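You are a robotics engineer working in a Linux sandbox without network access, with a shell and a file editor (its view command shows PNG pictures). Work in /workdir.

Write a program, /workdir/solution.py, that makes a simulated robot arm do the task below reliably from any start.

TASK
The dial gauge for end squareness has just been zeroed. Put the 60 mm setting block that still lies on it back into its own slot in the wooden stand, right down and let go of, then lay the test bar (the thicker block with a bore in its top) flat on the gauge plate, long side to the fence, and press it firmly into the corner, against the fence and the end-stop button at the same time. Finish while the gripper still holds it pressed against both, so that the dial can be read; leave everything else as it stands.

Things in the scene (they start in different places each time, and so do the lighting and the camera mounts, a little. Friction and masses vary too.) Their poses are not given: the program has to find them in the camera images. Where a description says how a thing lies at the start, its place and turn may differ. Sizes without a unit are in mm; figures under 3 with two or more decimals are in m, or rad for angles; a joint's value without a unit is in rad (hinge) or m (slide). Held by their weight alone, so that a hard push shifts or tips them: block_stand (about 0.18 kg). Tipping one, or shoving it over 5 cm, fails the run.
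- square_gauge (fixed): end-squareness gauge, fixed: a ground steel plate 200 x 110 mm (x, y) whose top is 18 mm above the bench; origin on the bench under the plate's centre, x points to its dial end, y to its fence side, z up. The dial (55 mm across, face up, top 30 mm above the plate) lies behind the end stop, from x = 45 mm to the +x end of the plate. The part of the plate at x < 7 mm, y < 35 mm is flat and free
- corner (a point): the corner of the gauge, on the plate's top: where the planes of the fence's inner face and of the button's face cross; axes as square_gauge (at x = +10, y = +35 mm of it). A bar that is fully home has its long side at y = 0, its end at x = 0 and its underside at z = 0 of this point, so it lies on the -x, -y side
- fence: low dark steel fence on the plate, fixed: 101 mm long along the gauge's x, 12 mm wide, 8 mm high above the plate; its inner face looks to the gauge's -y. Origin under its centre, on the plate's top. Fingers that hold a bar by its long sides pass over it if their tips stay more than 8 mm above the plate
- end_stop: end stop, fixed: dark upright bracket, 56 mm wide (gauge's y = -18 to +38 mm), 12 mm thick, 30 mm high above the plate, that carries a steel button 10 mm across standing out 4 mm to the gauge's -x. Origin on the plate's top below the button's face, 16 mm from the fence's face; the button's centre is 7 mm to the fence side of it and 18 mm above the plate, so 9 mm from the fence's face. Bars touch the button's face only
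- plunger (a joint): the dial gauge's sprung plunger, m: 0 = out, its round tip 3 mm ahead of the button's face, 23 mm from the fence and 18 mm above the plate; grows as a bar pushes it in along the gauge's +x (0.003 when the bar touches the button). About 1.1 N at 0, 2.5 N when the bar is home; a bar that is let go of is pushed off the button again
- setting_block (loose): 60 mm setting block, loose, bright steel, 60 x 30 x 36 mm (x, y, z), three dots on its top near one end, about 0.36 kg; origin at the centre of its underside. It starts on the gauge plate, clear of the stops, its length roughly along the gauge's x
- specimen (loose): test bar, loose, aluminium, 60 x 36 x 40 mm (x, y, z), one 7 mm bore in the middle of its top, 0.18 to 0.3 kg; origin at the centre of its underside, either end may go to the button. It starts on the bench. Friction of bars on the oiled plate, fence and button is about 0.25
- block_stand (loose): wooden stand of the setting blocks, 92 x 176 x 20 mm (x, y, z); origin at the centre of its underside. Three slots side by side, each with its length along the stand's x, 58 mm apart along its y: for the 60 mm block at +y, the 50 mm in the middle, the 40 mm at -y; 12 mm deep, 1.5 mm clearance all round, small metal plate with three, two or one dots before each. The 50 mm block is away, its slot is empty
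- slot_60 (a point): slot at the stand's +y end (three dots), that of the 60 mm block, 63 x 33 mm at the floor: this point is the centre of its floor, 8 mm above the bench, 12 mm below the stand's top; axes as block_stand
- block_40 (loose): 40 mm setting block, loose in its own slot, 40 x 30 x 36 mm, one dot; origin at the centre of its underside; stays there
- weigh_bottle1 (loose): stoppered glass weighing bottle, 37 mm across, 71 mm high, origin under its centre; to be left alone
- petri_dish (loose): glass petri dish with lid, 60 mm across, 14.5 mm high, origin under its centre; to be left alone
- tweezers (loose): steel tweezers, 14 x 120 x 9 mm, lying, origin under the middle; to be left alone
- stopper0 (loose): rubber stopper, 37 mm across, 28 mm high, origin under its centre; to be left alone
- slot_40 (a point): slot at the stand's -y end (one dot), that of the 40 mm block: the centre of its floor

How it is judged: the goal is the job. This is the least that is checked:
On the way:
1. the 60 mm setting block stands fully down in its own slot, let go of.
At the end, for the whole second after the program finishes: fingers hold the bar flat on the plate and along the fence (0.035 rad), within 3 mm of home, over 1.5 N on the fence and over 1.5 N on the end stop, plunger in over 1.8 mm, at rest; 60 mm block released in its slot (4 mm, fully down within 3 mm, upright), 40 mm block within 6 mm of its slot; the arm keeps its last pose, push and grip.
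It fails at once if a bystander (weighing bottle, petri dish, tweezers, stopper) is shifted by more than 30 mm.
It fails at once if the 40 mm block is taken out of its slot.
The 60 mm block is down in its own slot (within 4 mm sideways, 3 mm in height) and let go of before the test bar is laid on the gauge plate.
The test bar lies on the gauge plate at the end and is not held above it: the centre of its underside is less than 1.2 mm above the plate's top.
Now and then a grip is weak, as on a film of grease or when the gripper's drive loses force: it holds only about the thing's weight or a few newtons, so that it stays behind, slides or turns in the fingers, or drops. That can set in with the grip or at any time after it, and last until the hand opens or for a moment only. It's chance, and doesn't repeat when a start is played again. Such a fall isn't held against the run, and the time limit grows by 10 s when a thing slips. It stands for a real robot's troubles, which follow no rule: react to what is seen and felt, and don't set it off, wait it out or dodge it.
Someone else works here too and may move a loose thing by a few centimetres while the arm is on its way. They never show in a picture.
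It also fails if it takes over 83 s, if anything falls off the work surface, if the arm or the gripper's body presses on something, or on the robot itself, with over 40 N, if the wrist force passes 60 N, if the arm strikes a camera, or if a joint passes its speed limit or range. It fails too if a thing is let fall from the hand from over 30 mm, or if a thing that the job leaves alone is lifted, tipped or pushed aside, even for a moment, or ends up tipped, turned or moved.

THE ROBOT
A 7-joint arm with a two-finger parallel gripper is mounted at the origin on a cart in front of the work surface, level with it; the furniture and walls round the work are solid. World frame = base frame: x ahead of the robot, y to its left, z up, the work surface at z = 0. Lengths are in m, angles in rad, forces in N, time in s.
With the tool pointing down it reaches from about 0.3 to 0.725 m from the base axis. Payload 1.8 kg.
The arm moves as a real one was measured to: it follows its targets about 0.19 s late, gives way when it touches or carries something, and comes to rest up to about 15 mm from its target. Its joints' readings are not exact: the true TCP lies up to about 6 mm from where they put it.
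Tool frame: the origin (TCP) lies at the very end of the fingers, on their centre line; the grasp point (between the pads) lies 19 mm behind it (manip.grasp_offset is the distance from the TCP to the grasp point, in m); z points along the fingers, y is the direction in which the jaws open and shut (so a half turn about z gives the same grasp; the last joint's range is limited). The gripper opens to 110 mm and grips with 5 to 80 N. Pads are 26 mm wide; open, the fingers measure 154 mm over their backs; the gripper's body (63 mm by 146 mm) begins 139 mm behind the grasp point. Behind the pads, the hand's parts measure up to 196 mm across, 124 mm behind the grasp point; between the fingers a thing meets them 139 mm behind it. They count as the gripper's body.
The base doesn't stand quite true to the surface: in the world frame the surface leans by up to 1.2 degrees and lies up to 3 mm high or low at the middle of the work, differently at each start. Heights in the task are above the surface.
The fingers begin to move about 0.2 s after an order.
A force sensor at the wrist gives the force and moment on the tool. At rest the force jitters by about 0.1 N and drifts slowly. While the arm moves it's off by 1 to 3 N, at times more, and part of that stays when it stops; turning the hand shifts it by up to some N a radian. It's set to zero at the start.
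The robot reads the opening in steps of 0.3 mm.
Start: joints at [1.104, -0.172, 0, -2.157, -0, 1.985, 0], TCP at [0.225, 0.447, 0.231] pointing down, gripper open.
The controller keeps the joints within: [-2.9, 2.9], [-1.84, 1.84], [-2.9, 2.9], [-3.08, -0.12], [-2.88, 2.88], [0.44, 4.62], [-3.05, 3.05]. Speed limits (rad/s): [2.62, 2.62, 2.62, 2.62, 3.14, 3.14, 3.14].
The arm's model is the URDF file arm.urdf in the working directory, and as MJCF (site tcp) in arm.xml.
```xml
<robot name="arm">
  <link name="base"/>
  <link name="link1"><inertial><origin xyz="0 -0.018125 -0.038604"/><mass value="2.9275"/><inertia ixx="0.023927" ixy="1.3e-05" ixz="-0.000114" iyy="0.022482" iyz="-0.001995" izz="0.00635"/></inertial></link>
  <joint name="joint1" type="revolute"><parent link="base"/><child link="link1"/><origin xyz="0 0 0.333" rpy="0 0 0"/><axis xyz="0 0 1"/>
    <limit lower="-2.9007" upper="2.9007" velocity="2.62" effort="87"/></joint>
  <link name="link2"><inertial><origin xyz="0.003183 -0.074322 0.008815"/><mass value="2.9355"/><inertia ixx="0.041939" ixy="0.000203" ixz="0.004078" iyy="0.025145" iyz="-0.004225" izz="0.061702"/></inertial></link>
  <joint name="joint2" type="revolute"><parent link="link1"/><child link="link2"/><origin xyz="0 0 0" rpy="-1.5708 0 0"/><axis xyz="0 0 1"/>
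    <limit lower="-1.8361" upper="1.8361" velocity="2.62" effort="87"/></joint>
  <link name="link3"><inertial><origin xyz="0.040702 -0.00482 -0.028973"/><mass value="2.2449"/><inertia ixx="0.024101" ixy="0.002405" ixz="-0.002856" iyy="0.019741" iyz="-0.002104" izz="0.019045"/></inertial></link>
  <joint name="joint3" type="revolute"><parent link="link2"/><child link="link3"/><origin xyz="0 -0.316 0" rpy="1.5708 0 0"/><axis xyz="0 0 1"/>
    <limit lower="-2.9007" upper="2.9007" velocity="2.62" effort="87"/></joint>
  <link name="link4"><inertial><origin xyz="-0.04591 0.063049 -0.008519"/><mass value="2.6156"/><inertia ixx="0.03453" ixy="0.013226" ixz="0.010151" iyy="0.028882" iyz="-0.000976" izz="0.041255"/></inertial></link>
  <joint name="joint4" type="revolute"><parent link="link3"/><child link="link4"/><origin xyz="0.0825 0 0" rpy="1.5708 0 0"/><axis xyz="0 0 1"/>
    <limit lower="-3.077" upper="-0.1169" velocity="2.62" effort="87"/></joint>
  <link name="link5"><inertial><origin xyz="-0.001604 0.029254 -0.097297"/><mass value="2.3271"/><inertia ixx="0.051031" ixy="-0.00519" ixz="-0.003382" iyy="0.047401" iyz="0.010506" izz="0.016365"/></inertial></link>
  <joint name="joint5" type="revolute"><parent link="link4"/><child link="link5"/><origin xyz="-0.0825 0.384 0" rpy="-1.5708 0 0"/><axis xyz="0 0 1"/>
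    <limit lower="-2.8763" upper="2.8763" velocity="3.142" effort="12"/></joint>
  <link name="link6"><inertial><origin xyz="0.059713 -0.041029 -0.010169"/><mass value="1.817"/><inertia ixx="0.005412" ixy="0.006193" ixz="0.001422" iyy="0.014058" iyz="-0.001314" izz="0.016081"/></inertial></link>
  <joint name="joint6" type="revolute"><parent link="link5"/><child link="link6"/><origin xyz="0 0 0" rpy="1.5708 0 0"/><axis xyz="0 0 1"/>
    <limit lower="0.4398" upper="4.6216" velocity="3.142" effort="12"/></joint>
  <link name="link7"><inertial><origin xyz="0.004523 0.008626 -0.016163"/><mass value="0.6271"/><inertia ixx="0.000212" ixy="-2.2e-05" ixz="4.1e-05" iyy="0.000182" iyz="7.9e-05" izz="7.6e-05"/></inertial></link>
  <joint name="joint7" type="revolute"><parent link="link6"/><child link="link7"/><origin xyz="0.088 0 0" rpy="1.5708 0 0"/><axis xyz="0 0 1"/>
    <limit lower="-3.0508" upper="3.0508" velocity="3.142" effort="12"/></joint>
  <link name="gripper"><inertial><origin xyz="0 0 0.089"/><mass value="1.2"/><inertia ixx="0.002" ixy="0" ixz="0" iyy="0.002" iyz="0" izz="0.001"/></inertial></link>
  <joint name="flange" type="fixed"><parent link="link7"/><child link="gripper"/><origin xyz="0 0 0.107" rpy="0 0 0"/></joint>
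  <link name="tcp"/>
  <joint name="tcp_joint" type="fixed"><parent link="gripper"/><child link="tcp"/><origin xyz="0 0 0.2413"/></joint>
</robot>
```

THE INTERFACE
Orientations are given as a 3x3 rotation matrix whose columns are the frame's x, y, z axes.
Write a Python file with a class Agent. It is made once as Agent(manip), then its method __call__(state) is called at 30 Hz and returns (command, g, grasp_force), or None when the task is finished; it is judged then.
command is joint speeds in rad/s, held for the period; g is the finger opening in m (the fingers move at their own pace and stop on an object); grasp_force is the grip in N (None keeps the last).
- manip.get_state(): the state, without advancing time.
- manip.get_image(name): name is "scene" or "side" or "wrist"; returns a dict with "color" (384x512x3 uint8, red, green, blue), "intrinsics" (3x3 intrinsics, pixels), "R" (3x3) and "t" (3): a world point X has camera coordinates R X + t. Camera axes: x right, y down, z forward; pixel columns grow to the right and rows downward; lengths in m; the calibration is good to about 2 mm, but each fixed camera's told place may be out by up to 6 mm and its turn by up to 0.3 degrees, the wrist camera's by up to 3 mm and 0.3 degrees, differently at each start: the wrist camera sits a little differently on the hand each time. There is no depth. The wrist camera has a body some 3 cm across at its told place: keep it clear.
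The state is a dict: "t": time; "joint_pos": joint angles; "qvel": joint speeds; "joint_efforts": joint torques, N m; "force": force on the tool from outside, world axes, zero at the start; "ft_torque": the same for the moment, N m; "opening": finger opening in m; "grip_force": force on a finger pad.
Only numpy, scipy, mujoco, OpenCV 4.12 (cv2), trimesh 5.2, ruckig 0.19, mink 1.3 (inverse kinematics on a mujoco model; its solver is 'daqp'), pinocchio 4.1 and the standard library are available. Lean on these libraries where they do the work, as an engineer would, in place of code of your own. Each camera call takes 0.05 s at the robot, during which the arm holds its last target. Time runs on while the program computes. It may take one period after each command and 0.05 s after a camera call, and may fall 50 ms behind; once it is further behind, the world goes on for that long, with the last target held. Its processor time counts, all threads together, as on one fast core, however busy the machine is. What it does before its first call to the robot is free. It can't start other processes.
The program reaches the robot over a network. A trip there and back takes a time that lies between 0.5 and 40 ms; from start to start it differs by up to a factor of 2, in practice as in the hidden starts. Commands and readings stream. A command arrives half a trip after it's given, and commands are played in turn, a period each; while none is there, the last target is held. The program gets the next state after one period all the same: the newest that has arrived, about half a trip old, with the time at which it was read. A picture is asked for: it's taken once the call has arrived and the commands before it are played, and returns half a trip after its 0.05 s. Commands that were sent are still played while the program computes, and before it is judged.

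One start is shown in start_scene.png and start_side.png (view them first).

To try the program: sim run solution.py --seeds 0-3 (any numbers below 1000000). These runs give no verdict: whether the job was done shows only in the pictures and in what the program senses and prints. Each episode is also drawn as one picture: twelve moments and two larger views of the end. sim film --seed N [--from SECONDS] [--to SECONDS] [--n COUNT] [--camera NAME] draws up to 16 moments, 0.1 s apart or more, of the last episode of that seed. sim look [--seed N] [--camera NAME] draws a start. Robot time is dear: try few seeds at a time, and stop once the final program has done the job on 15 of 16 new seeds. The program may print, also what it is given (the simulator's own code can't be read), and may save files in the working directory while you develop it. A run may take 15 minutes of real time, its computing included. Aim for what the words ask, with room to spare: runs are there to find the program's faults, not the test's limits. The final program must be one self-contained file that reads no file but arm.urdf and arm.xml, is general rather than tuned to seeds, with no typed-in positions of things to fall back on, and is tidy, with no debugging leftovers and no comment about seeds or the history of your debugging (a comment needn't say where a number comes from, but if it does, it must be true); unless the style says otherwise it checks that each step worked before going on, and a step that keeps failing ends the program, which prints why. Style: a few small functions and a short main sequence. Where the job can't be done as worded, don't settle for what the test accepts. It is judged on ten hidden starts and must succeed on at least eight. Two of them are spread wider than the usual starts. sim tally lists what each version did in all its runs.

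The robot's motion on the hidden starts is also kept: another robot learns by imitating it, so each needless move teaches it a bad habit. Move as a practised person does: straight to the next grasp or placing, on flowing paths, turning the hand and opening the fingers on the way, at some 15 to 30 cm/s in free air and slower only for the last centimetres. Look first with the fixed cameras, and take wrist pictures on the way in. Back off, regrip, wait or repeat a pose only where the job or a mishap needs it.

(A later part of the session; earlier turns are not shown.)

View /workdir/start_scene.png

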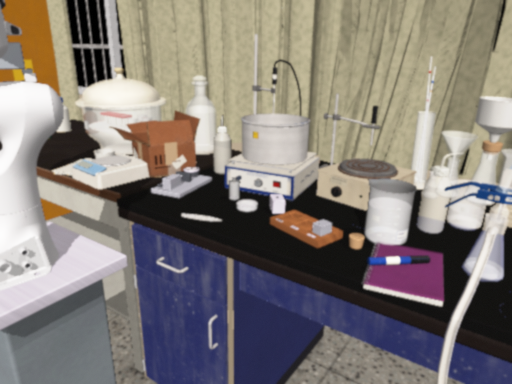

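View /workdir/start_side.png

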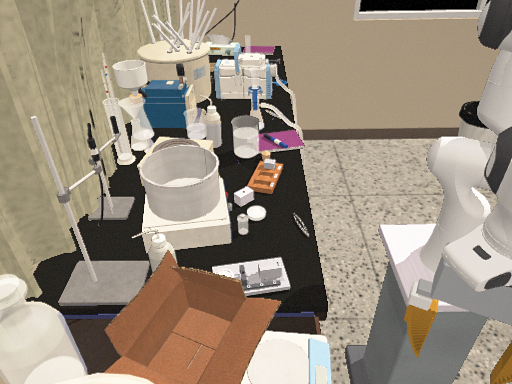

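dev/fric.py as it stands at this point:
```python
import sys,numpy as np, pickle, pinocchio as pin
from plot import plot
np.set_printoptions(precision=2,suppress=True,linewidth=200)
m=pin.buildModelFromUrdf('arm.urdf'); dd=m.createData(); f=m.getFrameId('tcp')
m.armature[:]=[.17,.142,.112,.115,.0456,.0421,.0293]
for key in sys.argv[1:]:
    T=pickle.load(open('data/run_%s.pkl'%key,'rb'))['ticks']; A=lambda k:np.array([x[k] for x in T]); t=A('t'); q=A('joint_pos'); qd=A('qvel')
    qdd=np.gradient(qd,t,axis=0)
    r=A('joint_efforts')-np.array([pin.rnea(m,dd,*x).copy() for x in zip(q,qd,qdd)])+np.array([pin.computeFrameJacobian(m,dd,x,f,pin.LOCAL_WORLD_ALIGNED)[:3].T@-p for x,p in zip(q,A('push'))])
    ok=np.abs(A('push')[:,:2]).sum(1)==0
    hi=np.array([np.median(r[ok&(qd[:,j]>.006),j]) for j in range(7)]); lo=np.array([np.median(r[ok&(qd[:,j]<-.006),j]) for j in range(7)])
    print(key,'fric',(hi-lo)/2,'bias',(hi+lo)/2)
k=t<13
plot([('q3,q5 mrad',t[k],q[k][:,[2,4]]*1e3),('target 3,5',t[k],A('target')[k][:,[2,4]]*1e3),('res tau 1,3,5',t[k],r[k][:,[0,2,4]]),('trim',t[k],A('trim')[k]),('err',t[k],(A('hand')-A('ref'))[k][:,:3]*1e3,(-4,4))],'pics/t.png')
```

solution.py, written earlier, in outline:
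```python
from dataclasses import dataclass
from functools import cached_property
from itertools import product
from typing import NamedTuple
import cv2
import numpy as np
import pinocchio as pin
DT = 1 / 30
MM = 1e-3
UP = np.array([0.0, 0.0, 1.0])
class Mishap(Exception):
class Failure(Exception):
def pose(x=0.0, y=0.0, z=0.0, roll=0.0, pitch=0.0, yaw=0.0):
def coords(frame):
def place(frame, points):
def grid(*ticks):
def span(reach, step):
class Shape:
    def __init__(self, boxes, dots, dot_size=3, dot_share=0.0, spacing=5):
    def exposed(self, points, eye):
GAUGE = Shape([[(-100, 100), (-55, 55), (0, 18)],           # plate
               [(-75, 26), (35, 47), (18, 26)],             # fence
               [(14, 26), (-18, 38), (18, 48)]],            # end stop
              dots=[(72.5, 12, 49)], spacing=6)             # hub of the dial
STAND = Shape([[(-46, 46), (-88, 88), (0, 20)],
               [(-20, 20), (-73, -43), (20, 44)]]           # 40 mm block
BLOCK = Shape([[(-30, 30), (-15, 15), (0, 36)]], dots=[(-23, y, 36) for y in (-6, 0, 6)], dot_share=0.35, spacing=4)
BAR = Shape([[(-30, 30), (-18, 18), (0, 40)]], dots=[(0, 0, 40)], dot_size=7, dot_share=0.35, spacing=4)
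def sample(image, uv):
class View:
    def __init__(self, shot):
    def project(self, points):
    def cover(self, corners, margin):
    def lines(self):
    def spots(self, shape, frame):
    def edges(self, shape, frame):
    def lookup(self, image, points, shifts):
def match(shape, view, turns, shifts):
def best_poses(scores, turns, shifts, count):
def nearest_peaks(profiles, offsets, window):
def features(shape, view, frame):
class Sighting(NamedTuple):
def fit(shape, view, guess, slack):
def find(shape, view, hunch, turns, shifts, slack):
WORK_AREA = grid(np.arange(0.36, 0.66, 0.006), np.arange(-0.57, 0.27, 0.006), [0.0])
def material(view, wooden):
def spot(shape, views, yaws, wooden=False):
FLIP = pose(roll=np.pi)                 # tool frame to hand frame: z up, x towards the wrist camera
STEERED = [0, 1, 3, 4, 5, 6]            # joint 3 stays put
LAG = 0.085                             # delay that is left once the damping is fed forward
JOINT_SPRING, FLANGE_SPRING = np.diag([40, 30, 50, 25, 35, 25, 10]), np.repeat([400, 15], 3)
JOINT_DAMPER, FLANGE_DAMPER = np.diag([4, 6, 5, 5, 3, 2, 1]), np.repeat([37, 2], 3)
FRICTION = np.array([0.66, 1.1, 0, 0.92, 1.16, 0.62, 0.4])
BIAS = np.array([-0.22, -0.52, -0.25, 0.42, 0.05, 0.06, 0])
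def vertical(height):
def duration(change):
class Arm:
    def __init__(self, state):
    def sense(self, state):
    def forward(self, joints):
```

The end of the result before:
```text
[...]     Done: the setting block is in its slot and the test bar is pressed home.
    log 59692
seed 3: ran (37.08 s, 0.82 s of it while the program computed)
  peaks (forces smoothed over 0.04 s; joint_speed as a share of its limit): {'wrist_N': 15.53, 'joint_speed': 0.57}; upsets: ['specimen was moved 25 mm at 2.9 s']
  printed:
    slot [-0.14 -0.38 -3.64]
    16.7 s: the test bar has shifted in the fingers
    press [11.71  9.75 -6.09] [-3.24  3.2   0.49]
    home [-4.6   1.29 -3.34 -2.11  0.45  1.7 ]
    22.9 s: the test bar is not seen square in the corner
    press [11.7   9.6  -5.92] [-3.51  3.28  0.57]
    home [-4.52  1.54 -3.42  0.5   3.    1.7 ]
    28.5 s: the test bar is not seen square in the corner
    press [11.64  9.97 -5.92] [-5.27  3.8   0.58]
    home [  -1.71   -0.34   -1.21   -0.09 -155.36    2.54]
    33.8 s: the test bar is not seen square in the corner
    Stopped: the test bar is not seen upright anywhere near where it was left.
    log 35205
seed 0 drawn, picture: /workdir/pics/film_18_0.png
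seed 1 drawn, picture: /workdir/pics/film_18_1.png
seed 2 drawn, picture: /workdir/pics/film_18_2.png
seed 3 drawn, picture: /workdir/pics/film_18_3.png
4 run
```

```bash
cd /workdir; python3 dev/show.py 33963 0 11 ; python3 dev/show.py 59692; python3 dev/show.py 35205 0 24; cp pics/views.png pics/v3.png;  python3 dev/show.py 33057 0 19; python3 dev/fric.py 33057 33963 59692 35205
```

View /workdir/pics/plot.png

View /workdir/pics/v3.png

```text
3 3.98 z98 GAUGE [ 501.2 -436.6    1.     0.    12.3  278.7] 0.83 BLOCK [ 450.9 -410.8   17.8    0.5   12.2  287.3] 0.40
4 4.35 z83 GAUGE [ 500.5 -436.6    1.4    0.1   20.   277.1] 0.86 BLOCK [ 445.7 -444.4   18.7   -0.6   20.5  237.8] 0.74
5 4.57 z76 GAUGE [ 500.3 -436.5    1.5   -3.6   25.5  277.5] 0.85 BLOCK [ 445.6 -444.4   18.8   -4.9   25.4  228.2] 0.80
6 5.56 z37 BLOCK(h) [  0.8   1.4 -17.8  -0.    2.5  -0.8] 0.86
7 7.97 z106 BLOCK(h) [  1.    1.3 -17.5  -0.1   2.2  -1.3] 0.81 STAND [435.   31.2   4.1 -11.4  23.6 -43.5] 0.61
8 8.32 z79 BLOCK(h) [  1.    1.3 -17.5  -0.1   2.6  -1.6] 0.82 STAND [436.1  31.8   3.8 -11.5  23.4 -41.8] 0.75
9 10.18 z25 STAND [436.6  32.5   3.5 -11.2  24.3 -41. ] 0.77 BLOCK [439.2  89.9   6.3 -10.9  23.2 -43.7] 0.81
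10 10.63 z25 STAND [436.6  32.5   3.6 -11.   24.1 -41.5] 0.75 BLOCK [439.2  89.9   6.2 -10.9  23.2 -43.2] 0.81
11 10.68 z25 STAND [436.6  32.5   3.6 -11.   24.2 -41.4] 0.74 BLOCK [439.2  90.    6.1 -10.8  23.2 -43.1] 0.82
3 2.35 z112 GAUGE [ 519.8   45.4    3.8    0.5   -0.1 -241.5] 0.61 BLOCK [ 461.5   64.5   17.9    0.5    0.1 -256.9] 0.78
4 2.70 z89 GAUGE [ 503.3   49.8    2.9    5.4   -0.9 -240.1] 0.89 BLOCK [ 459.8   66.1   16.3    5.3   -0.6 -264.8] 0.68
5 3.68 z35 BLOCK(h) [ -1.5  -1.5 -18.   -0.1   1.8  -1.5] 0.69
6 5.53 z109 BLOCK(h) [ -1.5  -1.5 -17.4  -0.3   4.4  -3.3] 0.69 STAND [ 435.9 -387.1   -0.2    5.1    0.  -261.5] 0.71
7 5.91 z80 BLOCK(h) [ -1.3  -1.1 -16.8  -0.3   4.6  -3.5] 0.74 STAND [ 435.  -386.6   -1.1    5.1   -0.4 -257.5] 0.61
8 6.08 z56 BLOCK(h) [ -1.4  -1.3 -16.8  -0.4   6.   -4.2] 0.69 STAND [ 435.2 -385.7   -1.4    4.7   -0.4 -256.3] 0.63
9 8.18 z20 STAND [ 435.9 -385.    -1.     5.4    0.4 -258.3] 0.60 BLOCK [ 451.  -329.7    4.1    5.1   -0.8 -248.7] 0.78
10 9.17 z89 BAR [ 480.5 -213.     0.2    1.6   -5.   837.1] 0.95
11 9.55 z81 BAR [ 482.4 -214.7   -1.3    1.8   -5.1  836. ] 0.96
12 10.51 z17 BAR(h) [  1.   -1.4 -18.4   0.    1.2   0. ] 0.92
13 12.06 z108 BAR(h) [  0.7  -1.7 -18.4   0.    3.5   0.2] 0.87 GAUGE [ 502.5   50.4    1.9    6.    -0.7 -243.1] 0.81
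14 12.41 z91 BAR(h) [  0.7  -1.8 -18.4  -0.    5.1  -0.2] 0.85 GAUGE [ 502.8   50.6    2.1    6.5   -0.2 -239.9] 0.88
15 12.56 z70 BAR(h) [  0.6  -1.8 -19.4  -0.    4.4  -0.4] 0.84 GAUGE [ 503.2   50.8    2.3    6.1    0.8 -238.1] 0.87
16 15.24 z39 BAR(h) [  0.2  -1.8 -19.7  -0.1   7.7  -1.1] 0.76 GAUGE [ 504.1   51.5    2.9    4.8   -2.8 -236.7] 0.87
3 4.00 z98 GAUGE [ 559.5 -445.1   -1.4   -1.8   -3.    56.1] 0.91 BLOCK [ 518.1 -408.9   23.1   -1.5   -3.1   70.2] 0.32
4 4.35 z84 GAUGE [ 559.1 -445.3   -1.3   -5.1   -5.6   56.2] 0.89 BLOCK [ 504.6 -444.5   14.2   -5.    -5.7   42. ] 0.66
5 4.60 z75 GAUGE [ 559.1 -445.2   -1.1   -6.3   -4.2   56.9] 0.85 BLOCK [ 504.6 -444.6   14.6   -6.2   -4.4   33. ] 0.65
6 5.55 z32 BLOCK(h) [  1.   -0.7 -17.9   0.   -2.5  -0.3] 0.64
7 7.87 z106 BLOCK(h) [  1.   -0.8 -17.9   0.   -4.1  -0.8] 0.74 STAND [ 469.2   -3.8    1.8   -5.4   -6.1 -193.7] 0.58
8 8.23 z80 BLOCK(h) [  1.1  -0.8 -17.9   0.   -5.1  -1.3] 0.76 STAND [ 469.9   -3.3    1.    -5.2   -6.1 -194.5] 0.71
9 10.00 z23 STAND [ 470.4   -2.6    0.7   -4.    -6.1 -193.3] 0.66 BLOCK [ 481.3   54.     4.8   -4.8   -5.4 -193.6] 0.82
10 11.76 z91 BAR [  552.8  -255.8     0.1     3.7    -6.5 -1425.1] 0.95
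11 12.01 z81 BAR [  552.3  -255.7     0.1     3.9    -6.8 -1422.7] 0.93
12 12.96 z19 BAR(h) [ -0.3  -1.2 -18.9   0.1  17.2   0. ] 0.86
13 14.28 z107 BAR(h) [ -0.4  -1.  -19.    0.2  15.5   0.1] 0.77 GAUGE [ 559.6 -445.5   -1.    -5.9   -7.8   55.8] 0.89
14 14.66 z96 BAR(h) [-14.2   0.4 -31.8   0.2 256.2  -0.1] 0.75 GAUGE [ 559.  -445.5   -1.    -7.1   -7.9   56.1] 0.84
15 14.81 z70 BAR(h) [-14.2   0.2 -30.7   0.3 257.3  -0. ] 0.71 GAUGE [ 559.6 -445.4   -0.8   -6.3   -7.9   55.9] 0.85
16 17.19 z43 GAUGE [ 560.7 -444.2   -1.7   -5.8   -8.5   60.4] 0.80 BAR [ 530.2 -431.3   17.    -5.2   -8.7   34.9] 0.70
17 17.24 z42 GAUGE [ 560.7 -444.1   -1.7   -5.8   -8.4   60.1] 0.81 BAR [ 530.2 -431.2   16.6   -5.2   -8.4   38.6] 0.69
18 17.63 z60 GAUGE [ 560.3 -444.2   -1.6   -6.9  -10.8   59.4] 0.85 BAR [ 528.5 -431.1   12.5   -6.2  -10.6   53.1] 0.81
19 17.98 z72 GAUGE [ 559.6 -445.    -1.4   -6.5  -10.5   58. ] 0.86 BAR [ 527.6 -432.    12.9   -6.2  -10.7   53.4] 0.71
20 18.93 z31 BAR(h) [ -7.7   0.7 -20.2  -0.  248.6  -0.1] 0.73
21 18.98 z31 BAR(h) [ -7.7   0.7 -20.3  -0.1 247.3  -0. ] 0.78 GAUGE [ 560.1 -444.8   -1.4   -8.9  -10.3   59.9] 0.85
22 19.33 z40 BAR(h) [ -7.6   0.8 -20.3  -0.1 246.1  -0.2] 0.81 GAUGE [ 560.  -445.    -1.4  -10.6   -9.6   59.8] 0.86
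23 22.88 z34 BAR(h) [ -7.3   0.6 -20.   -0.  246.3   0.2] 0.71 GAUGE [ 561.4 -443.1   -1.7   -6.2   -7.9   60.4] 0.82
24 23.33 z34 GAUGE [ 560.9 -444.1   -1.6   -7.    -7.7   61.8] 0.82 BAR [ 533.  -428.6   12.4   -6.8   -7.6   52.4] 0.58
25 23.39 z34 GAUGE [ 560.8 -444.1   -1.6   -9.7   -9.6   60.2] 0.85 BAR [ 533.  -428.7   12.2   -9.5   -9.5   50.2] 0.63
26 23.74 z47 GAUGE [ 560.7 -444.2   -1.6   -8.2   -9.1   59.6] 0.84 BAR [ 533.  -428.7   11.8   -7.7   -8.8   53.7] 0.86
3 2.38 z110 GAUGE [ 493.1   20.6    6.3    2.6    3.2 -278.8] 0.89 BLOCK [ 461.4   70.2   28.1    2.6    3.2 -274.2] 0.36
4 2.73 z88 GAUGE [ 492.2   20.9    6.1    5.3    5.9 -279.3] 0.92 BLOCK [ 454.8   40.1   22.3    5.5    5.3 -195.7] 0.76
5 3.08 z74 GAUGE [ 492.    20.9    6.2    7.5    6.4 -279.6] 0.90 BLOCK [ 454.3   40.1   22.5    7.7    5.8 -203.5] 0.75
6 4.06 z41 BLOCK(h) [ -0.   -1.6 -18.3  -0.   -0.8  -0.9] 0.68
7 5.61 z109 BLOCK(h) [  0.2  -1.6 -17.9  -0.1  -1.9  -1.7] 0.78 STAND [ 426.9 -319.5    5.     8.6    2.9  151.1] 0.73
8 5.97 z90 BLOCK(h) [  0.3  -1.5 -17.7  -0.1  -0.8  -1.9] 0.79 STAND [ 426.  -319.9    4.5    8.9    3.2  149.9] 0.67
9 6.12 z69 BLOCK(h) [  0.3  -1.5 -17.6  -0.1   0.5  -2.2] 0.76 STAND [ 426.4 -319.8    4.6    9.1    3.2  150.7] 0.66
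10 7.92 z28 STAND [ 426.7 -319.6    4.2    9.4    3.7  150.3] 0.61 BLOCK [ 417.9 -262.1    9.3    9.6    3.2  157.2] 0.84
11 8.78 z91 BAR [ 537.6 -270.7    4.1    8.7    4.7  -75.6] 0.99
12 9.17 z87 BAR [ 537.1 -271.4    4.4    8.6    4.9  -76.9] 0.96
13 10.12 z23 BAR(h) [  0.4  -1.8 -18.8   0.   27.   -0.1] 0.89
14 11.80 z107 BAR(h) [  0.3  -1.9 -19.5   0.   30.1   0.2] 0.78 GAUGE [ 490.9   20.2    6.1    7.8    7.8 -278.3] 0.86
15 12.18 z81 BAR(h) [  0.2  -1.7 -19.8   0.   31.2  -0.1] 0.59 GAUGE [ 492.1   20.7    6.2    7.5    7.8 -278.6] 0.87
16 15.30 z44 BAR(h) [ -5.5  -1.4 -21.9   0.   35.3   0.1] 0.73 GAUGE [ 493.1   21.3    6.6    4.9    3.5 -278.4] 0.82
17 15.75 z43 GAUGE [ 492.2   21.     6.2    4.8    3.3 -278.5] 0.80 BAR [ 470.2   44.6   23.3    5.1    3.2 -283.4] 0.76
18 15.85 z44 GAUGE [ 492.1   21.     6.2    2.6    2.8 -278.1] 0.79 BAR [ 470.1   44.6   23.1    2.8    2.6 -284. ] 0.74
19 16.22 z59 GAUGE [ 492.2   20.8    6.4    3.8    3.3 -278.9] 0.83 BAR [ 470.1   44.4   23.5    4.     3.2 -286.1] 0.82
20 17.61 z42 GAUGE [ 492.1   21.1    6.2    1.3    3.6 -278. ] 0.80 BAR [ 469.8   42.3   23.6    1.5    3.7 -284.7] 0.63
21 17.66 z42 GAUGE [ 492.1   21.     6.2   -1.1    3.5 -277.8] 0.80 BAR [ 469.7   42.2   23.7   -0.9    3.2 -285.5] 0.53
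22 18.03 z54 GAUGE [ 492.1   20.9    6.3    1.3    4.2 -279. ] 0.78 BAR [ 469.8   42.3   23.6    1.4    4.1 -284.7] 0.75
33057 fric [0.56 1.13 0.12 0.93 1.17 0.63 0.39] bias [-0.32 -0.53 -0.13  0.36  0.04  0.04  0.  ]
33963 fric [0.65 1.08 0.56 0.92 1.2  0.62 0.41] bias [ 0.12 -0.16  0.01  0.58  0.    0.1  -0.01]
59692 fric [ 0.56  1.12 -0.03  0.92   nan  0.63  0.38] bias [-0.37 -0.46 -0.25  0.33   nan  0.03 -0.01]
35205 fric [ 0.55  1.22 -0.26  0.91  1.15  0.62  0.39] bias [-0.94 -0.82 -0.11  0.27  0.05  0.03 -0.01]
numpy/_core/fromnumeric.py:3860: RuntimeWarning: Mean of empty slice.
  return _methods._mean(a, axis=axis, dtype=dtype,
numpy/_core/_methods.py:144: RuntimeWarning: invalid value encountered in scalar divide
  ret = ret.dtype.type(ret / rcount)
```

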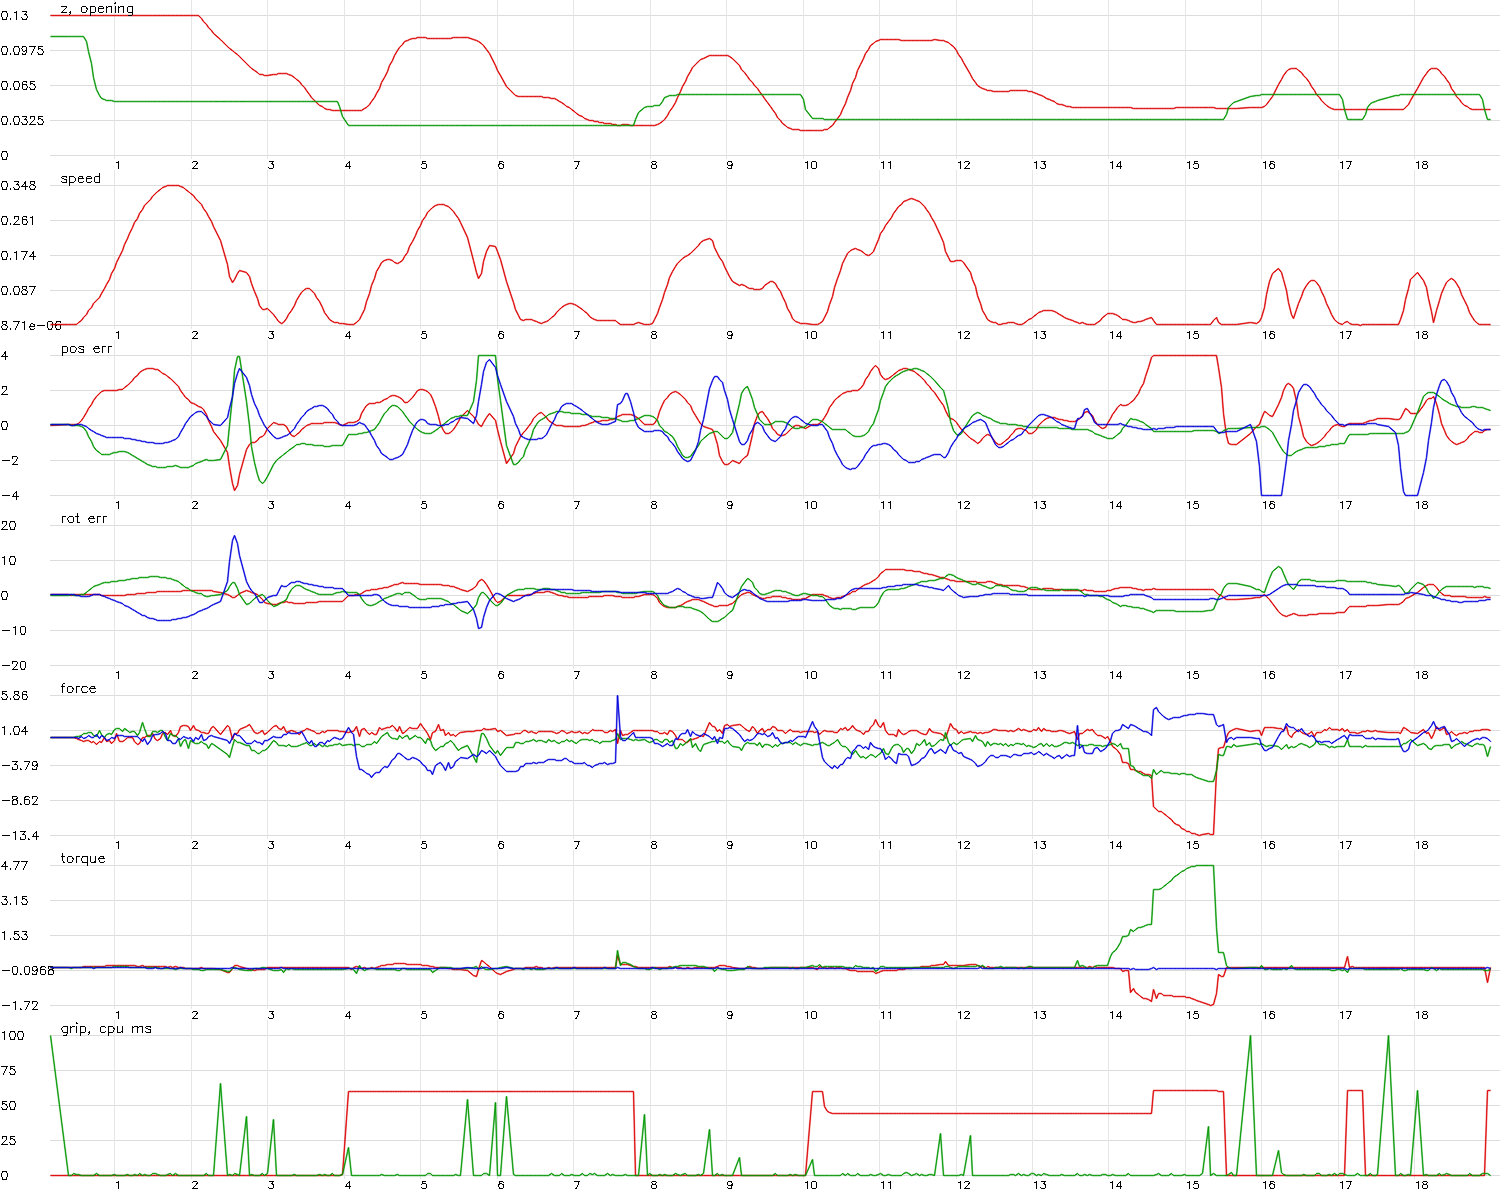

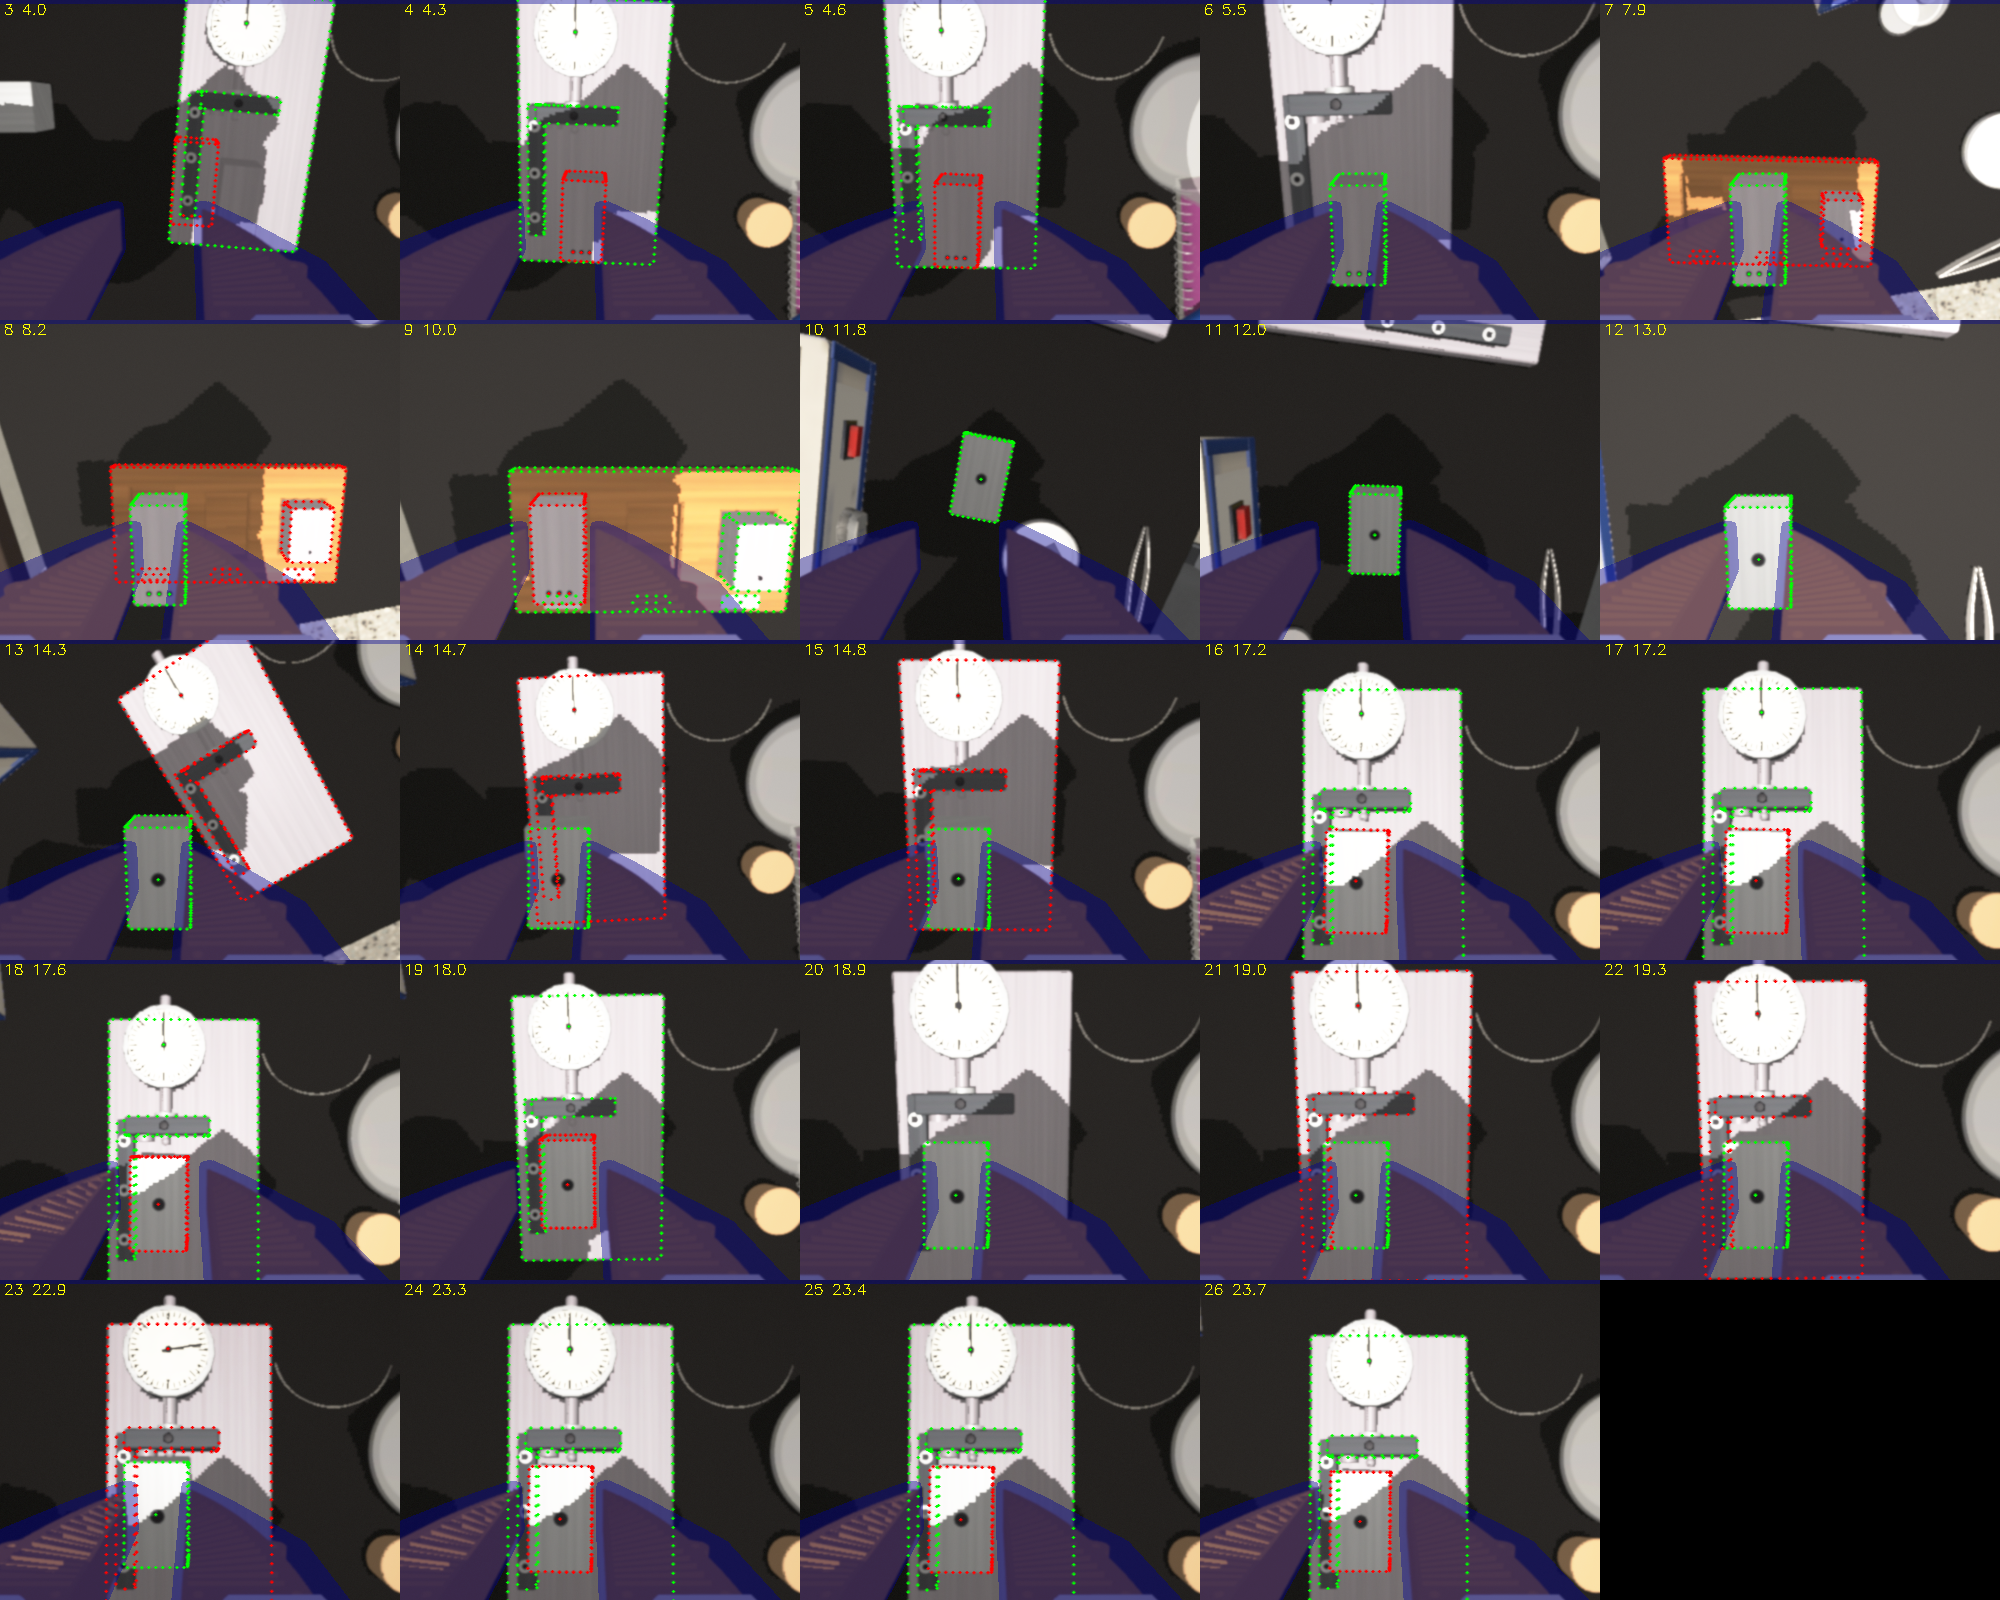

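```bash
cd /workdir; cat > dev/t.py <<'E'
import sys,pickle
sys.path.insert(0,'/workdir')
from solution import *
np.set_printoptions(precision=2,suppress=True,linewidth=200)
import solution as S
T=pickle.load(open('data/run_33057.pkl','rb'))['ticks']
for x in T:
    if 9.95<x['t']<10.5 or 13.45<x['t']<14.8: print('%.2f'%x['t'],x['hand'][:3]*1e3,'%.1f %.1f'%(x['opening']*1e3,x['grip_force']),x['force'],x['ft_torque'],x['push'])
import copy
def bev(sh,b,nbox=None):
    s=copy.copy(sh); a=sh.across; n=np.linalg.norm(a,axis=2,keepdims=True); s.points=sh.points+b*MM*(a/np.maximum(n,1e-9)).sum(1); s.boxes=sh.boxes+np.array([[b],[-b]])*MM; return s
for key in '33057 33963 59692 35205'.split():
  L=pickle.load(open('data/run_%s.pkl'%key,'rb')); print(key)
  for f in L['finds']:
    if f['shot']>12 or f['support']<.55 or f['slack'][0]<.01: continue
    sh=getattr(S,f['name']); v=View(L['shots'][f['shot']]); X=pin.SE3(f['T']); v.clear=np.unpackbits(f['clear']).reshape(384,512)
    R=[fit(bev(sh,b),v,X,[.01,.01,.01,.001,.001,.1]) for b in (0,.2,.4,.6)]
    print(f['shot'],f['name'],np.array([r.pose.translation[2]*1e3 for r in R]),np.array([r.support for r in R]),R[0].pose.translation[:2]*1e3,R[2].pose.translation[:2]*1e3)
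E
python3 dev/t.py
```

```text
9.97 [ 537.11 -271.73   23.19] 56.0 0.0 [ 0.64 -1.05  0.09] [ 0.    0.02 -0.01] [0. 0. 0.]
10.00 [ 537.06 -271.71   23.08] 51.2 0.0 [ 0.8  -0.86  0.08] [ 0.03  0.02 -0.01] [0. 0. 0.]
10.03 [ 537.01 -271.68   22.98] 41.8 0.0 [ 0.81 -0.84 -0.02] [ 0.01  0.01 -0.01] [0. 0. 0.]
10.12 [ 537.24 -271.27   22.86] 33.7 60.0 [ 0.85 -1.05  2.2 ] [ 0.03  0.11 -0.03] [0.  0.  2.4]
10.15 [ 537.24 -271.27   22.86] 33.7 60.0 [ 0.74 -0.94  1.59] [-0.01  0.08 -0.01] [0.  0.  2.4]
10.18 [ 537.24 -271.27   22.86] 33.7 60.0 [ 0.83 -1.03  1.01] [-0.05  0.09 -0.02] [0.  0.  2.4]
10.22 [ 537.32 -271.32   22.94] 33.7 60.0 [ 0.44 -0.78 -0.6 ] [ 0.05  0.17 -0.01] [0.  0.  2.4]
10.25 [ 537.45 -271.38   23.06] 33.7 60.0 [ 0.88 -0.68 -2.71] [ 0.02  0.03 -0.01] [0.  0.  2.4]
10.28 [ 537.64 -271.48   23.38] 32.8 48.9 [ 0.9  -0.83 -3.27] [ 0.02  0.06 -0.01] [0.  0.  2.4]
10.32 [ 537.93 -271.62   24.12] 33.1 45.3 [ 0.8  -1.17 -3.66] [-0.    0.07 -0.02] [0.  0.  2.4]
10.35 [ 538.21 -271.75   25.45] 33.1 44.5 [ 0.86 -1.13 -4.04] [ 0.02  0.04 -0.01] [0.  0.  2.4]
10.38 [ 538.43 -271.82   27.44] 33.1 44.2 [ 0.76 -0.79 -4.24] [ 0.01  0.05 -0.02] [0.  0.  2.4]
10.42 [ 538.61 -271.86   30.16] 33.1 44.2 [ 0.75 -0.74 -3.81] [-0.01  0.07 -0.01] [0.  0.  2.4]
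10.45 [ 538.76 -271.86   33.62] 33.1 44.2 [ 0.75 -0.24 -4.34] [ 0.03  0.05 -0.01] [0.  0.  2.4]
10.48 [ 538.89 -271.83   37.78] 33.1 44.2 [ 1.21 -0.98 -3.7 ] [ 0.    0.07 -0.01] [0.  0.  2.4]
13.48 [470.01  42.34  44.75] 33.1 44.2 [ 0.52 -0.77 -2.66] [ 0.03  0.03 -0.01] [0.  0.  2.4]
13.52 [470.01  42.33  44.37] 33.1 44.2 [ 0.64 -0.71 -2.42] [ 0.03  0.04 -0.01] [0.  0.  2.4]
13.55 [470.01  42.32  44.04] 33.1 44.2 [ 0.79 -0.76 -2.53] [ 0.03  0.02 -0.01] [0.  0.  2.4]
13.58 [470.03  42.31  43.76] 33.1 44.2 [-0.31 -1.14  1.66] [ 0.01  0.33 -0.01] [-0.12 -0.09  2.56]
13.62 [470.18  42.31  43.75] 33.1 44.2 [ 0.55 -1.01 -1.48] [ 0.01  0.08 -0.02] [-0.11 -0.15  2.39]
13.65 [470.35  42.31  43.77] 33.1 44.2 [ 0.53 -1.12 -1.15] [ 0.    0.1  -0.02] [-0.05 -0.2   2.24]
13.68 [470.52  42.31  43.8 ] 33.1 44.2 [ 0.8  -1.1  -2.12] [ 0.01  0.07 -0.01] [ 0.08 -0.23  1.96]
13.72 [470.57  42.28  43.81] 33.1 44.2 [ 1.04 -1.06 -2.18] [ 0.03 -0.02 -0.02] [ 0.28 -0.23  1.66]
13.75 [470.57  42.26  43.81] 33.1 44.2 [ 0.93 -1.02 -2.16] [ 0.05  0.01 -0.02] [ 0.52 -0.2   1.34]
13.78 [470.57  42.23  43.81] 33.1 44.2 [ 1.07 -1.02 -2.18] [ 0.03 -0.01 -0.02] [ 0.82 -0.16  1.  ]
13.82 [470.56  42.2   43.78] 33.1 44.2 [ 0.68 -1.11 -1.55] [ 0.07  0.07 -0.01] [ 1.13 -0.1   0.71]
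13.85 [470.67  42.2   43.78] 33.1 44.2 [ 0.35 -1.06 -1.39] [ 0.04  0.13 -0.01] [ 1.46 -0.02  0.41]
13.88 [470.98  42.2   43.8 ] 33.1 44.2 [ 0.33 -1.15 -1.89] [ 0.03  0.1  -0.01] [1.82 0.08 0.03]
13.92 [471.46  42.24  43.79] 33.1 44.2 [ 0.12 -1.25 -1.73] [ 0.03  0.12 -0.02] [ 2.22  0.19 -0.34]
13.95 [472.14  42.3   43.8 ] 33.1 44.2 [-0.12 -1.11 -1.56] [ 0.02  0.13 -0.01] [ 2.64  0.33 -0.72]
13.98 [472.98  42.38  43.79] 33.1 44.2 [ 0.14 -1.06 -1.07] [-0.    0.13 -0.01] [ 3.13  0.5  -1.07]
14.02 [473.97  42.5   43.81] 33.1 44.2 [-0.62 -1.01 -0.46] [ 0.01  0.51 -0.02] [ 3.6   0.7  -1.38]
14.05 [474.9   42.66  43.8 ] 33.1 44.2 [-1.28 -0.85  0.52] [-0.    0.71 -0.03] [ 4.05  0.93 -1.61]
14.08 [475.77  42.85  43.81] 33.1 44.2 [-1.55 -1.02  1.01] [-0.03  0.82 -0.03] [ 4.51  1.16 -1.81]
14.12 [476.56  43.08  43.81] 33.1 44.2 [-1.78 -1.25  0.99] [-0.04  0.94 -0.03] [ 5.    1.4  -2.01]
14.15 [477.28  43.34  43.82] 33.1 44.2 [-2.36 -0.82  1.09] [-0.04  1.16 -0.03] [ 5.49  1.7  -2.21]
14.18 [477.71  43.61  43.77] 33.1 44.2 [-3.45 -1.46  1.82] [-0.14  1.46 -0.04] [ 5.91  1.95 -2.33]
14.22 [478.06  43.87  43.72] 33.1 44.2 [-3.42 -1.51  1.49] [-0.12  1.46 -0.04] [ 6.38  2.23 -2.48]
14.25 [478.37  44.13  43.69] 33.1 44.2 [-3.6  -1.48  1.28] [-0.12  1.5  -0.04] [ 6.88  2.52 -2.66]
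14.28 [478.66  44.35  43.67] 33.1 44.2 [-4.42 -3.87  1.76] [-1.12  1.77 -0.07] [ 7.34  2.6  -2.79]
14.32 [478.86  44.32  43.62] 33.1 44.2 [-4.39 -3.95  1.69] [-0.94  1.71 -0.04] [ 7.86  2.69 -2.92]
14.35 [479.06  44.3   43.59] 33.1 44.2 [-4.52 -4.49  1.48] [-1.14  1.8  -0.07] [ 8.41  2.75 -3.08]
14.38 [479.29  44.25  43.57] 33.1 44.2 [-4.72 -4.89  1.2 ] [-1.24  1.85 -0.07] [ 8.99  2.79 -3.26]
14.42 [479.56  44.19  43.54] 33.1 44.2 [-4.74 -4.94  1.1 ] [-1.33  1.89 -0.07] [ 9.61  2.84 -3.45]
14.45 [479.88  44.12  43.51] 33.1 44.2 [-4.99 -5.24  0.81] [-1.42  1.94 -0.06] [10.26  2.89 -3.67]
14.48 [480.27  44.02  43.49] 33.1 44.2 [-5.06 -5.22  0.79] [-1.43  1.96 -0.05] [10.94  2.96 -3.9 ]
14.52 [480.75  43.91  43.48] 33.1 44.2 [-5.1  -5.26  0.63] [-1.48  1.99 -0.05] [11.67  3.05 -4.14]
14.55 [481.33  43.78  43.5 ] 33.1 44.2 [-5.22 -5.66  0.27] [-1.57  2.03 -0.05] [12.44  3.11 -4.42]
14.58 [481.97  43.63  43.54] 32.5 60.1 [-9.52 -4.45  3.81] [-1.01  3.64  0.03] [12.83  3.32 -4.34]
14.62 [482.01  43.62  43.53] 32.5 60.0 [-9.92 -5.06  4.1 ] [-1.4   3.65 -0.07] [13.17  3.47 -4.23]
14.65 [482.02  43.62  43.55] 32.5 60.0 [-10.14  -4.8    3.54] [-1.2   3.64 -0.04] [13.49  3.65 -4.18]
14.68 [482.04  43.62  43.56] 32.5 60.0 [-10.27  -4.61   3.2 ] [-1.17  3.69 -0.03] [13.8   3.84 -4.17]
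14.72 [482.07  43.63  43.59] 32.5 60.0 [-10.41  -4.86   2.87] [-1.27  3.78 -0.05] [14.1   4.01 -4.18]
14.75 [482.1   43.63  43.6 ] 32.5 60.0 [-10.69  -4.85   2.66] [-1.26  3.84 -0.04] [14.36  4.18 -4.22]
14.78 [482.13  43.63  43.62] 32.5 60.0 [-10.97  -4.79   2.51] [-1.26  3.94 -0.04] [14.6   4.35 -4.27]
33057
3 GAUGE [6.5  7.66 8.77 9.98] [0.89 0.89 0.88 0.86] [493.14  20.64] [493.05  20.91]
4 GAUGE [6.12 7.12 8.18 9.32] [0.92 0.92 0.89 0.86] [492.2   20.86] [492.29  20.84]
4 BLOCK [21.92 23.43 24.95 26.26] [0.76 0.74 0.72 0.7 ] [454.68  40.12] [455.4   39.77]
5 GAUGE [6.19 7.18 8.2  9.27] [0.9  0.89 0.87 0.81] [492.04  20.91] [492.13  20.79]
5 BLOCK [22.49 23.65 24.7  25.15] [0.75 0.74 0.72 0.72] [454.26  40.12] [455.06  39.63]
7 STAND [5.33 6.38 7.47 8.68] [0.73 0.72 0.7  0.66] [ 426.97 -319.38] [ 427.47 -318.46]
8 STAND [4.44 5.51 6.56 7.64] [0.67 0.67 0.65 0.62] [ 426.03 -319.94] [ 426.42 -319.35]
9 STAND [4.56 5.48 6.4  7.34] [0.66 0.66 0.65 0.62] [ 426.35 -319.75] [ 426.77 -319.31]
10 STAND [4.16 4.89 5.77 6.62] [0.61 0.61 0.59 0.58] [ 426.73 -319.57] [ 427.22 -319.14]
10 BLOCK [ 9.32 10.86 12.46 14.23] [0.85 0.81 0.74 0.66] [ 417.85 -262.08] [ 419.06 -262.2 ]
11 BAR [ 4.85  7.22  9.57 11.93] [0.99 0.99 0.98 0.97] [ 537.58 -270.67] [ 537.67 -270.82]
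12 BAR [ 4.42  6.77  9.14 11.41] [0.96 0.96 0.95 0.94] [ 537.14 -271.42] [ 538.16 -271.82]
33963
3 GAUGE [1.07 2.09 3.07 4.11] [0.83 0.82 0.79 0.74] [ 501.16 -436.56] [ 501.19 -436.42]
4 GAUGE [1.4  2.44 3.4  4.36] [0.87 0.86 0.84 0.82] [ 500.58 -436.58] [ 500.55 -436.67]
4 BLOCK [18.45 19.69 20.93 21.88] [0.74 0.73 0.71 0.7 ] [ 445.63 -444.37] [ 446.67 -444.34]
5 GAUGE [1.53 2.56 3.63 4.7 ] [0.85 0.86 0.85 0.83] [ 500.28 -436.52] [ 500.56 -436.62]
5 BLOCK [18.82 20.29 21.86 23.4 ] [0.8  0.78 0.74 0.69] [ 445.57 -444.45] [ 446.76 -444.56]
7 STAND [4.22 5.09 5.97 6.83] [0.61 0.62 0.62 0.62] [435.06  31.21] [435.64  31.09]
8 STAND [3.83 4.7  5.61 6.55] [0.75 0.74 0.72 0.69] [436.14  31.77] [436.62  32.04]
9 STAND [3.5  4.2  4.94 5.75] [0.77 0.77 0.75 0.71] [436.57  32.45] [437.11  32.65]
9 BLOCK [6.18 7.33 8.48 9.59] [0.8  0.81 0.79 0.76] [439.18  89.96] [440.2   89.69]
10 STAND [3.59 4.28 5.04 5.85] [0.74 0.77 0.75 0.71] [436.63  32.49] [437.18  32.67]
10 BLOCK [6.24 7.44 8.62 9.84] [0.81 0.81 0.8  0.77] [439.2   89.94] [440.25  89.74]
11 STAND [3.6  4.33 5.09 5.87] [0.74 0.75 0.74 0.72] [436.64  32.48] [437.19  32.65]
11 BLOCK [6.13 7.36 8.61 9.79] [0.82 0.82 0.8  0.77] [439.18  89.96] [440.26  89.73]
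12 STAND [3.46 4.08 4.75 5.49] [0.74 0.73 0.7  0.66] [436.48  32.28] [436.87  32.41]
12 BLOCK [5.83 7.15 8.56 9.84] [0.81 0.83 0.81 0.78] [439.16  89.78] [440.24  89.58]
59692
3 GAUGE [3.97 5.24 6.66 8.04] [0.61 0.61 0.6  0.61] [519.78  45.46] [518.86  46.1 ]
3 BLOCK [15.99 18.33 20.64 23.58] [0.78 0.78 0.78 0.77] [461.15  64.22] [462.15  64.78]
4 GAUGE [2.93 3.94 4.99 6.17] [0.89 0.87 0.84 0.81] [503.31  49.78] [503.32  49.83]
4 BLOCK [16.13 17.45 18.72 20.2 ] [0.68 0.68 0.68 0.68] [459.8   66.08] [460.62  66.  ]
6 STAND [-0.2   0.41  1.08  1.91] [0.71 0.69 0.65 0.61] [ 435.94 -387.06] [ 436.3  -386.68]
7 STAND [-1.21 -0.23  0.7   1.78] [0.61 0.6  0.57 0.55] [ 435.   -386.61] [ 435.71 -386.23]
8 STAND [-1.45 -0.61  0.24  1.13] [0.63 0.63 0.62 0.59] [ 435.24 -385.72] [ 435.86 -385.48]
9 STAND [-1.05 -0.38  0.27  0.99] [0.6  0.61 0.59 0.56] [ 435.89 -385.  ] [ 436.41 -384.87]
9 BLOCK [4.14 5.39 6.59 7.28] [0.78 0.77 0.74 0.72] [ 450.97 -329.67] [ 451.84 -330.03]
10 BAR [0.22 2.55 4.91 7.26] [0.95 0.95 0.95 0.94] [ 480.53 -212.99] [ 481.56 -213.57]
11 BAR [-1.47  0.78  3.13  5.39] [0.97 0.97 0.97 0.96] [ 482.32 -214.76] [ 483.26 -213.95]
35205
3 GAUGE [-1.41 -0.41  0.71  1.89] [0.91 0.9  0.86 0.8 ] [ 559.45 -445.07] [ 559.35 -444.89]
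4 GAUGE [-1.28 -0.33  0.68  1.7 ] [0.9  0.89 0.86 0.82] [ 559.12 -445.28] [ 559.13 -445.33]
4 BLOCK [13.84 15.1  16.35 17.4 ] [0.67 0.65 0.64 0.61] [ 504.49 -444.49] [ 505.46 -444.55]
5 GAUGE [-1.1  -0.09  1.1   1.99] [0.86 0.84 0.83 0.79] [ 559.07 -445.24] [ 559.2 -445.4]
5 BLOCK [14.6  16.1  17.51 18.79] [0.65 0.63 0.61 0.58] [ 504.63 -444.59] [ 505.73 -444.85]
7 STAND [1.85 2.76 3.64 4.53] [0.58 0.57 0.57 0.58] [469.2  -3.8] [469.85  -4.03]
8 STAND [0.96 1.84 2.78 3.74] [0.71 0.7  0.68 0.65] [469.93  -3.27] [470.47  -3.11]
9 STAND [0.66 1.46 2.3  3.23] [0.66 0.65 0.62 0.59] [470.41  -2.56] [471.    -2.29]
9 BLOCK [4.67 6.34 7.96 9.69] [0.82 0.77 0.71 0.63] [481.28  54.07] [482.46  53.54]
10 BAR [0.07 2.54 4.93 7.3 ] [0.95 0.94 0.92 0.91] [ 552.76 -255.77] [ 552.75 -256.35]
11 BAR [0.11 2.48 4.86 7.2 ] [0.93 0.93 0.92 0.9 ] [ 552.32 -255.67] [ 552.28 -256.92]
```

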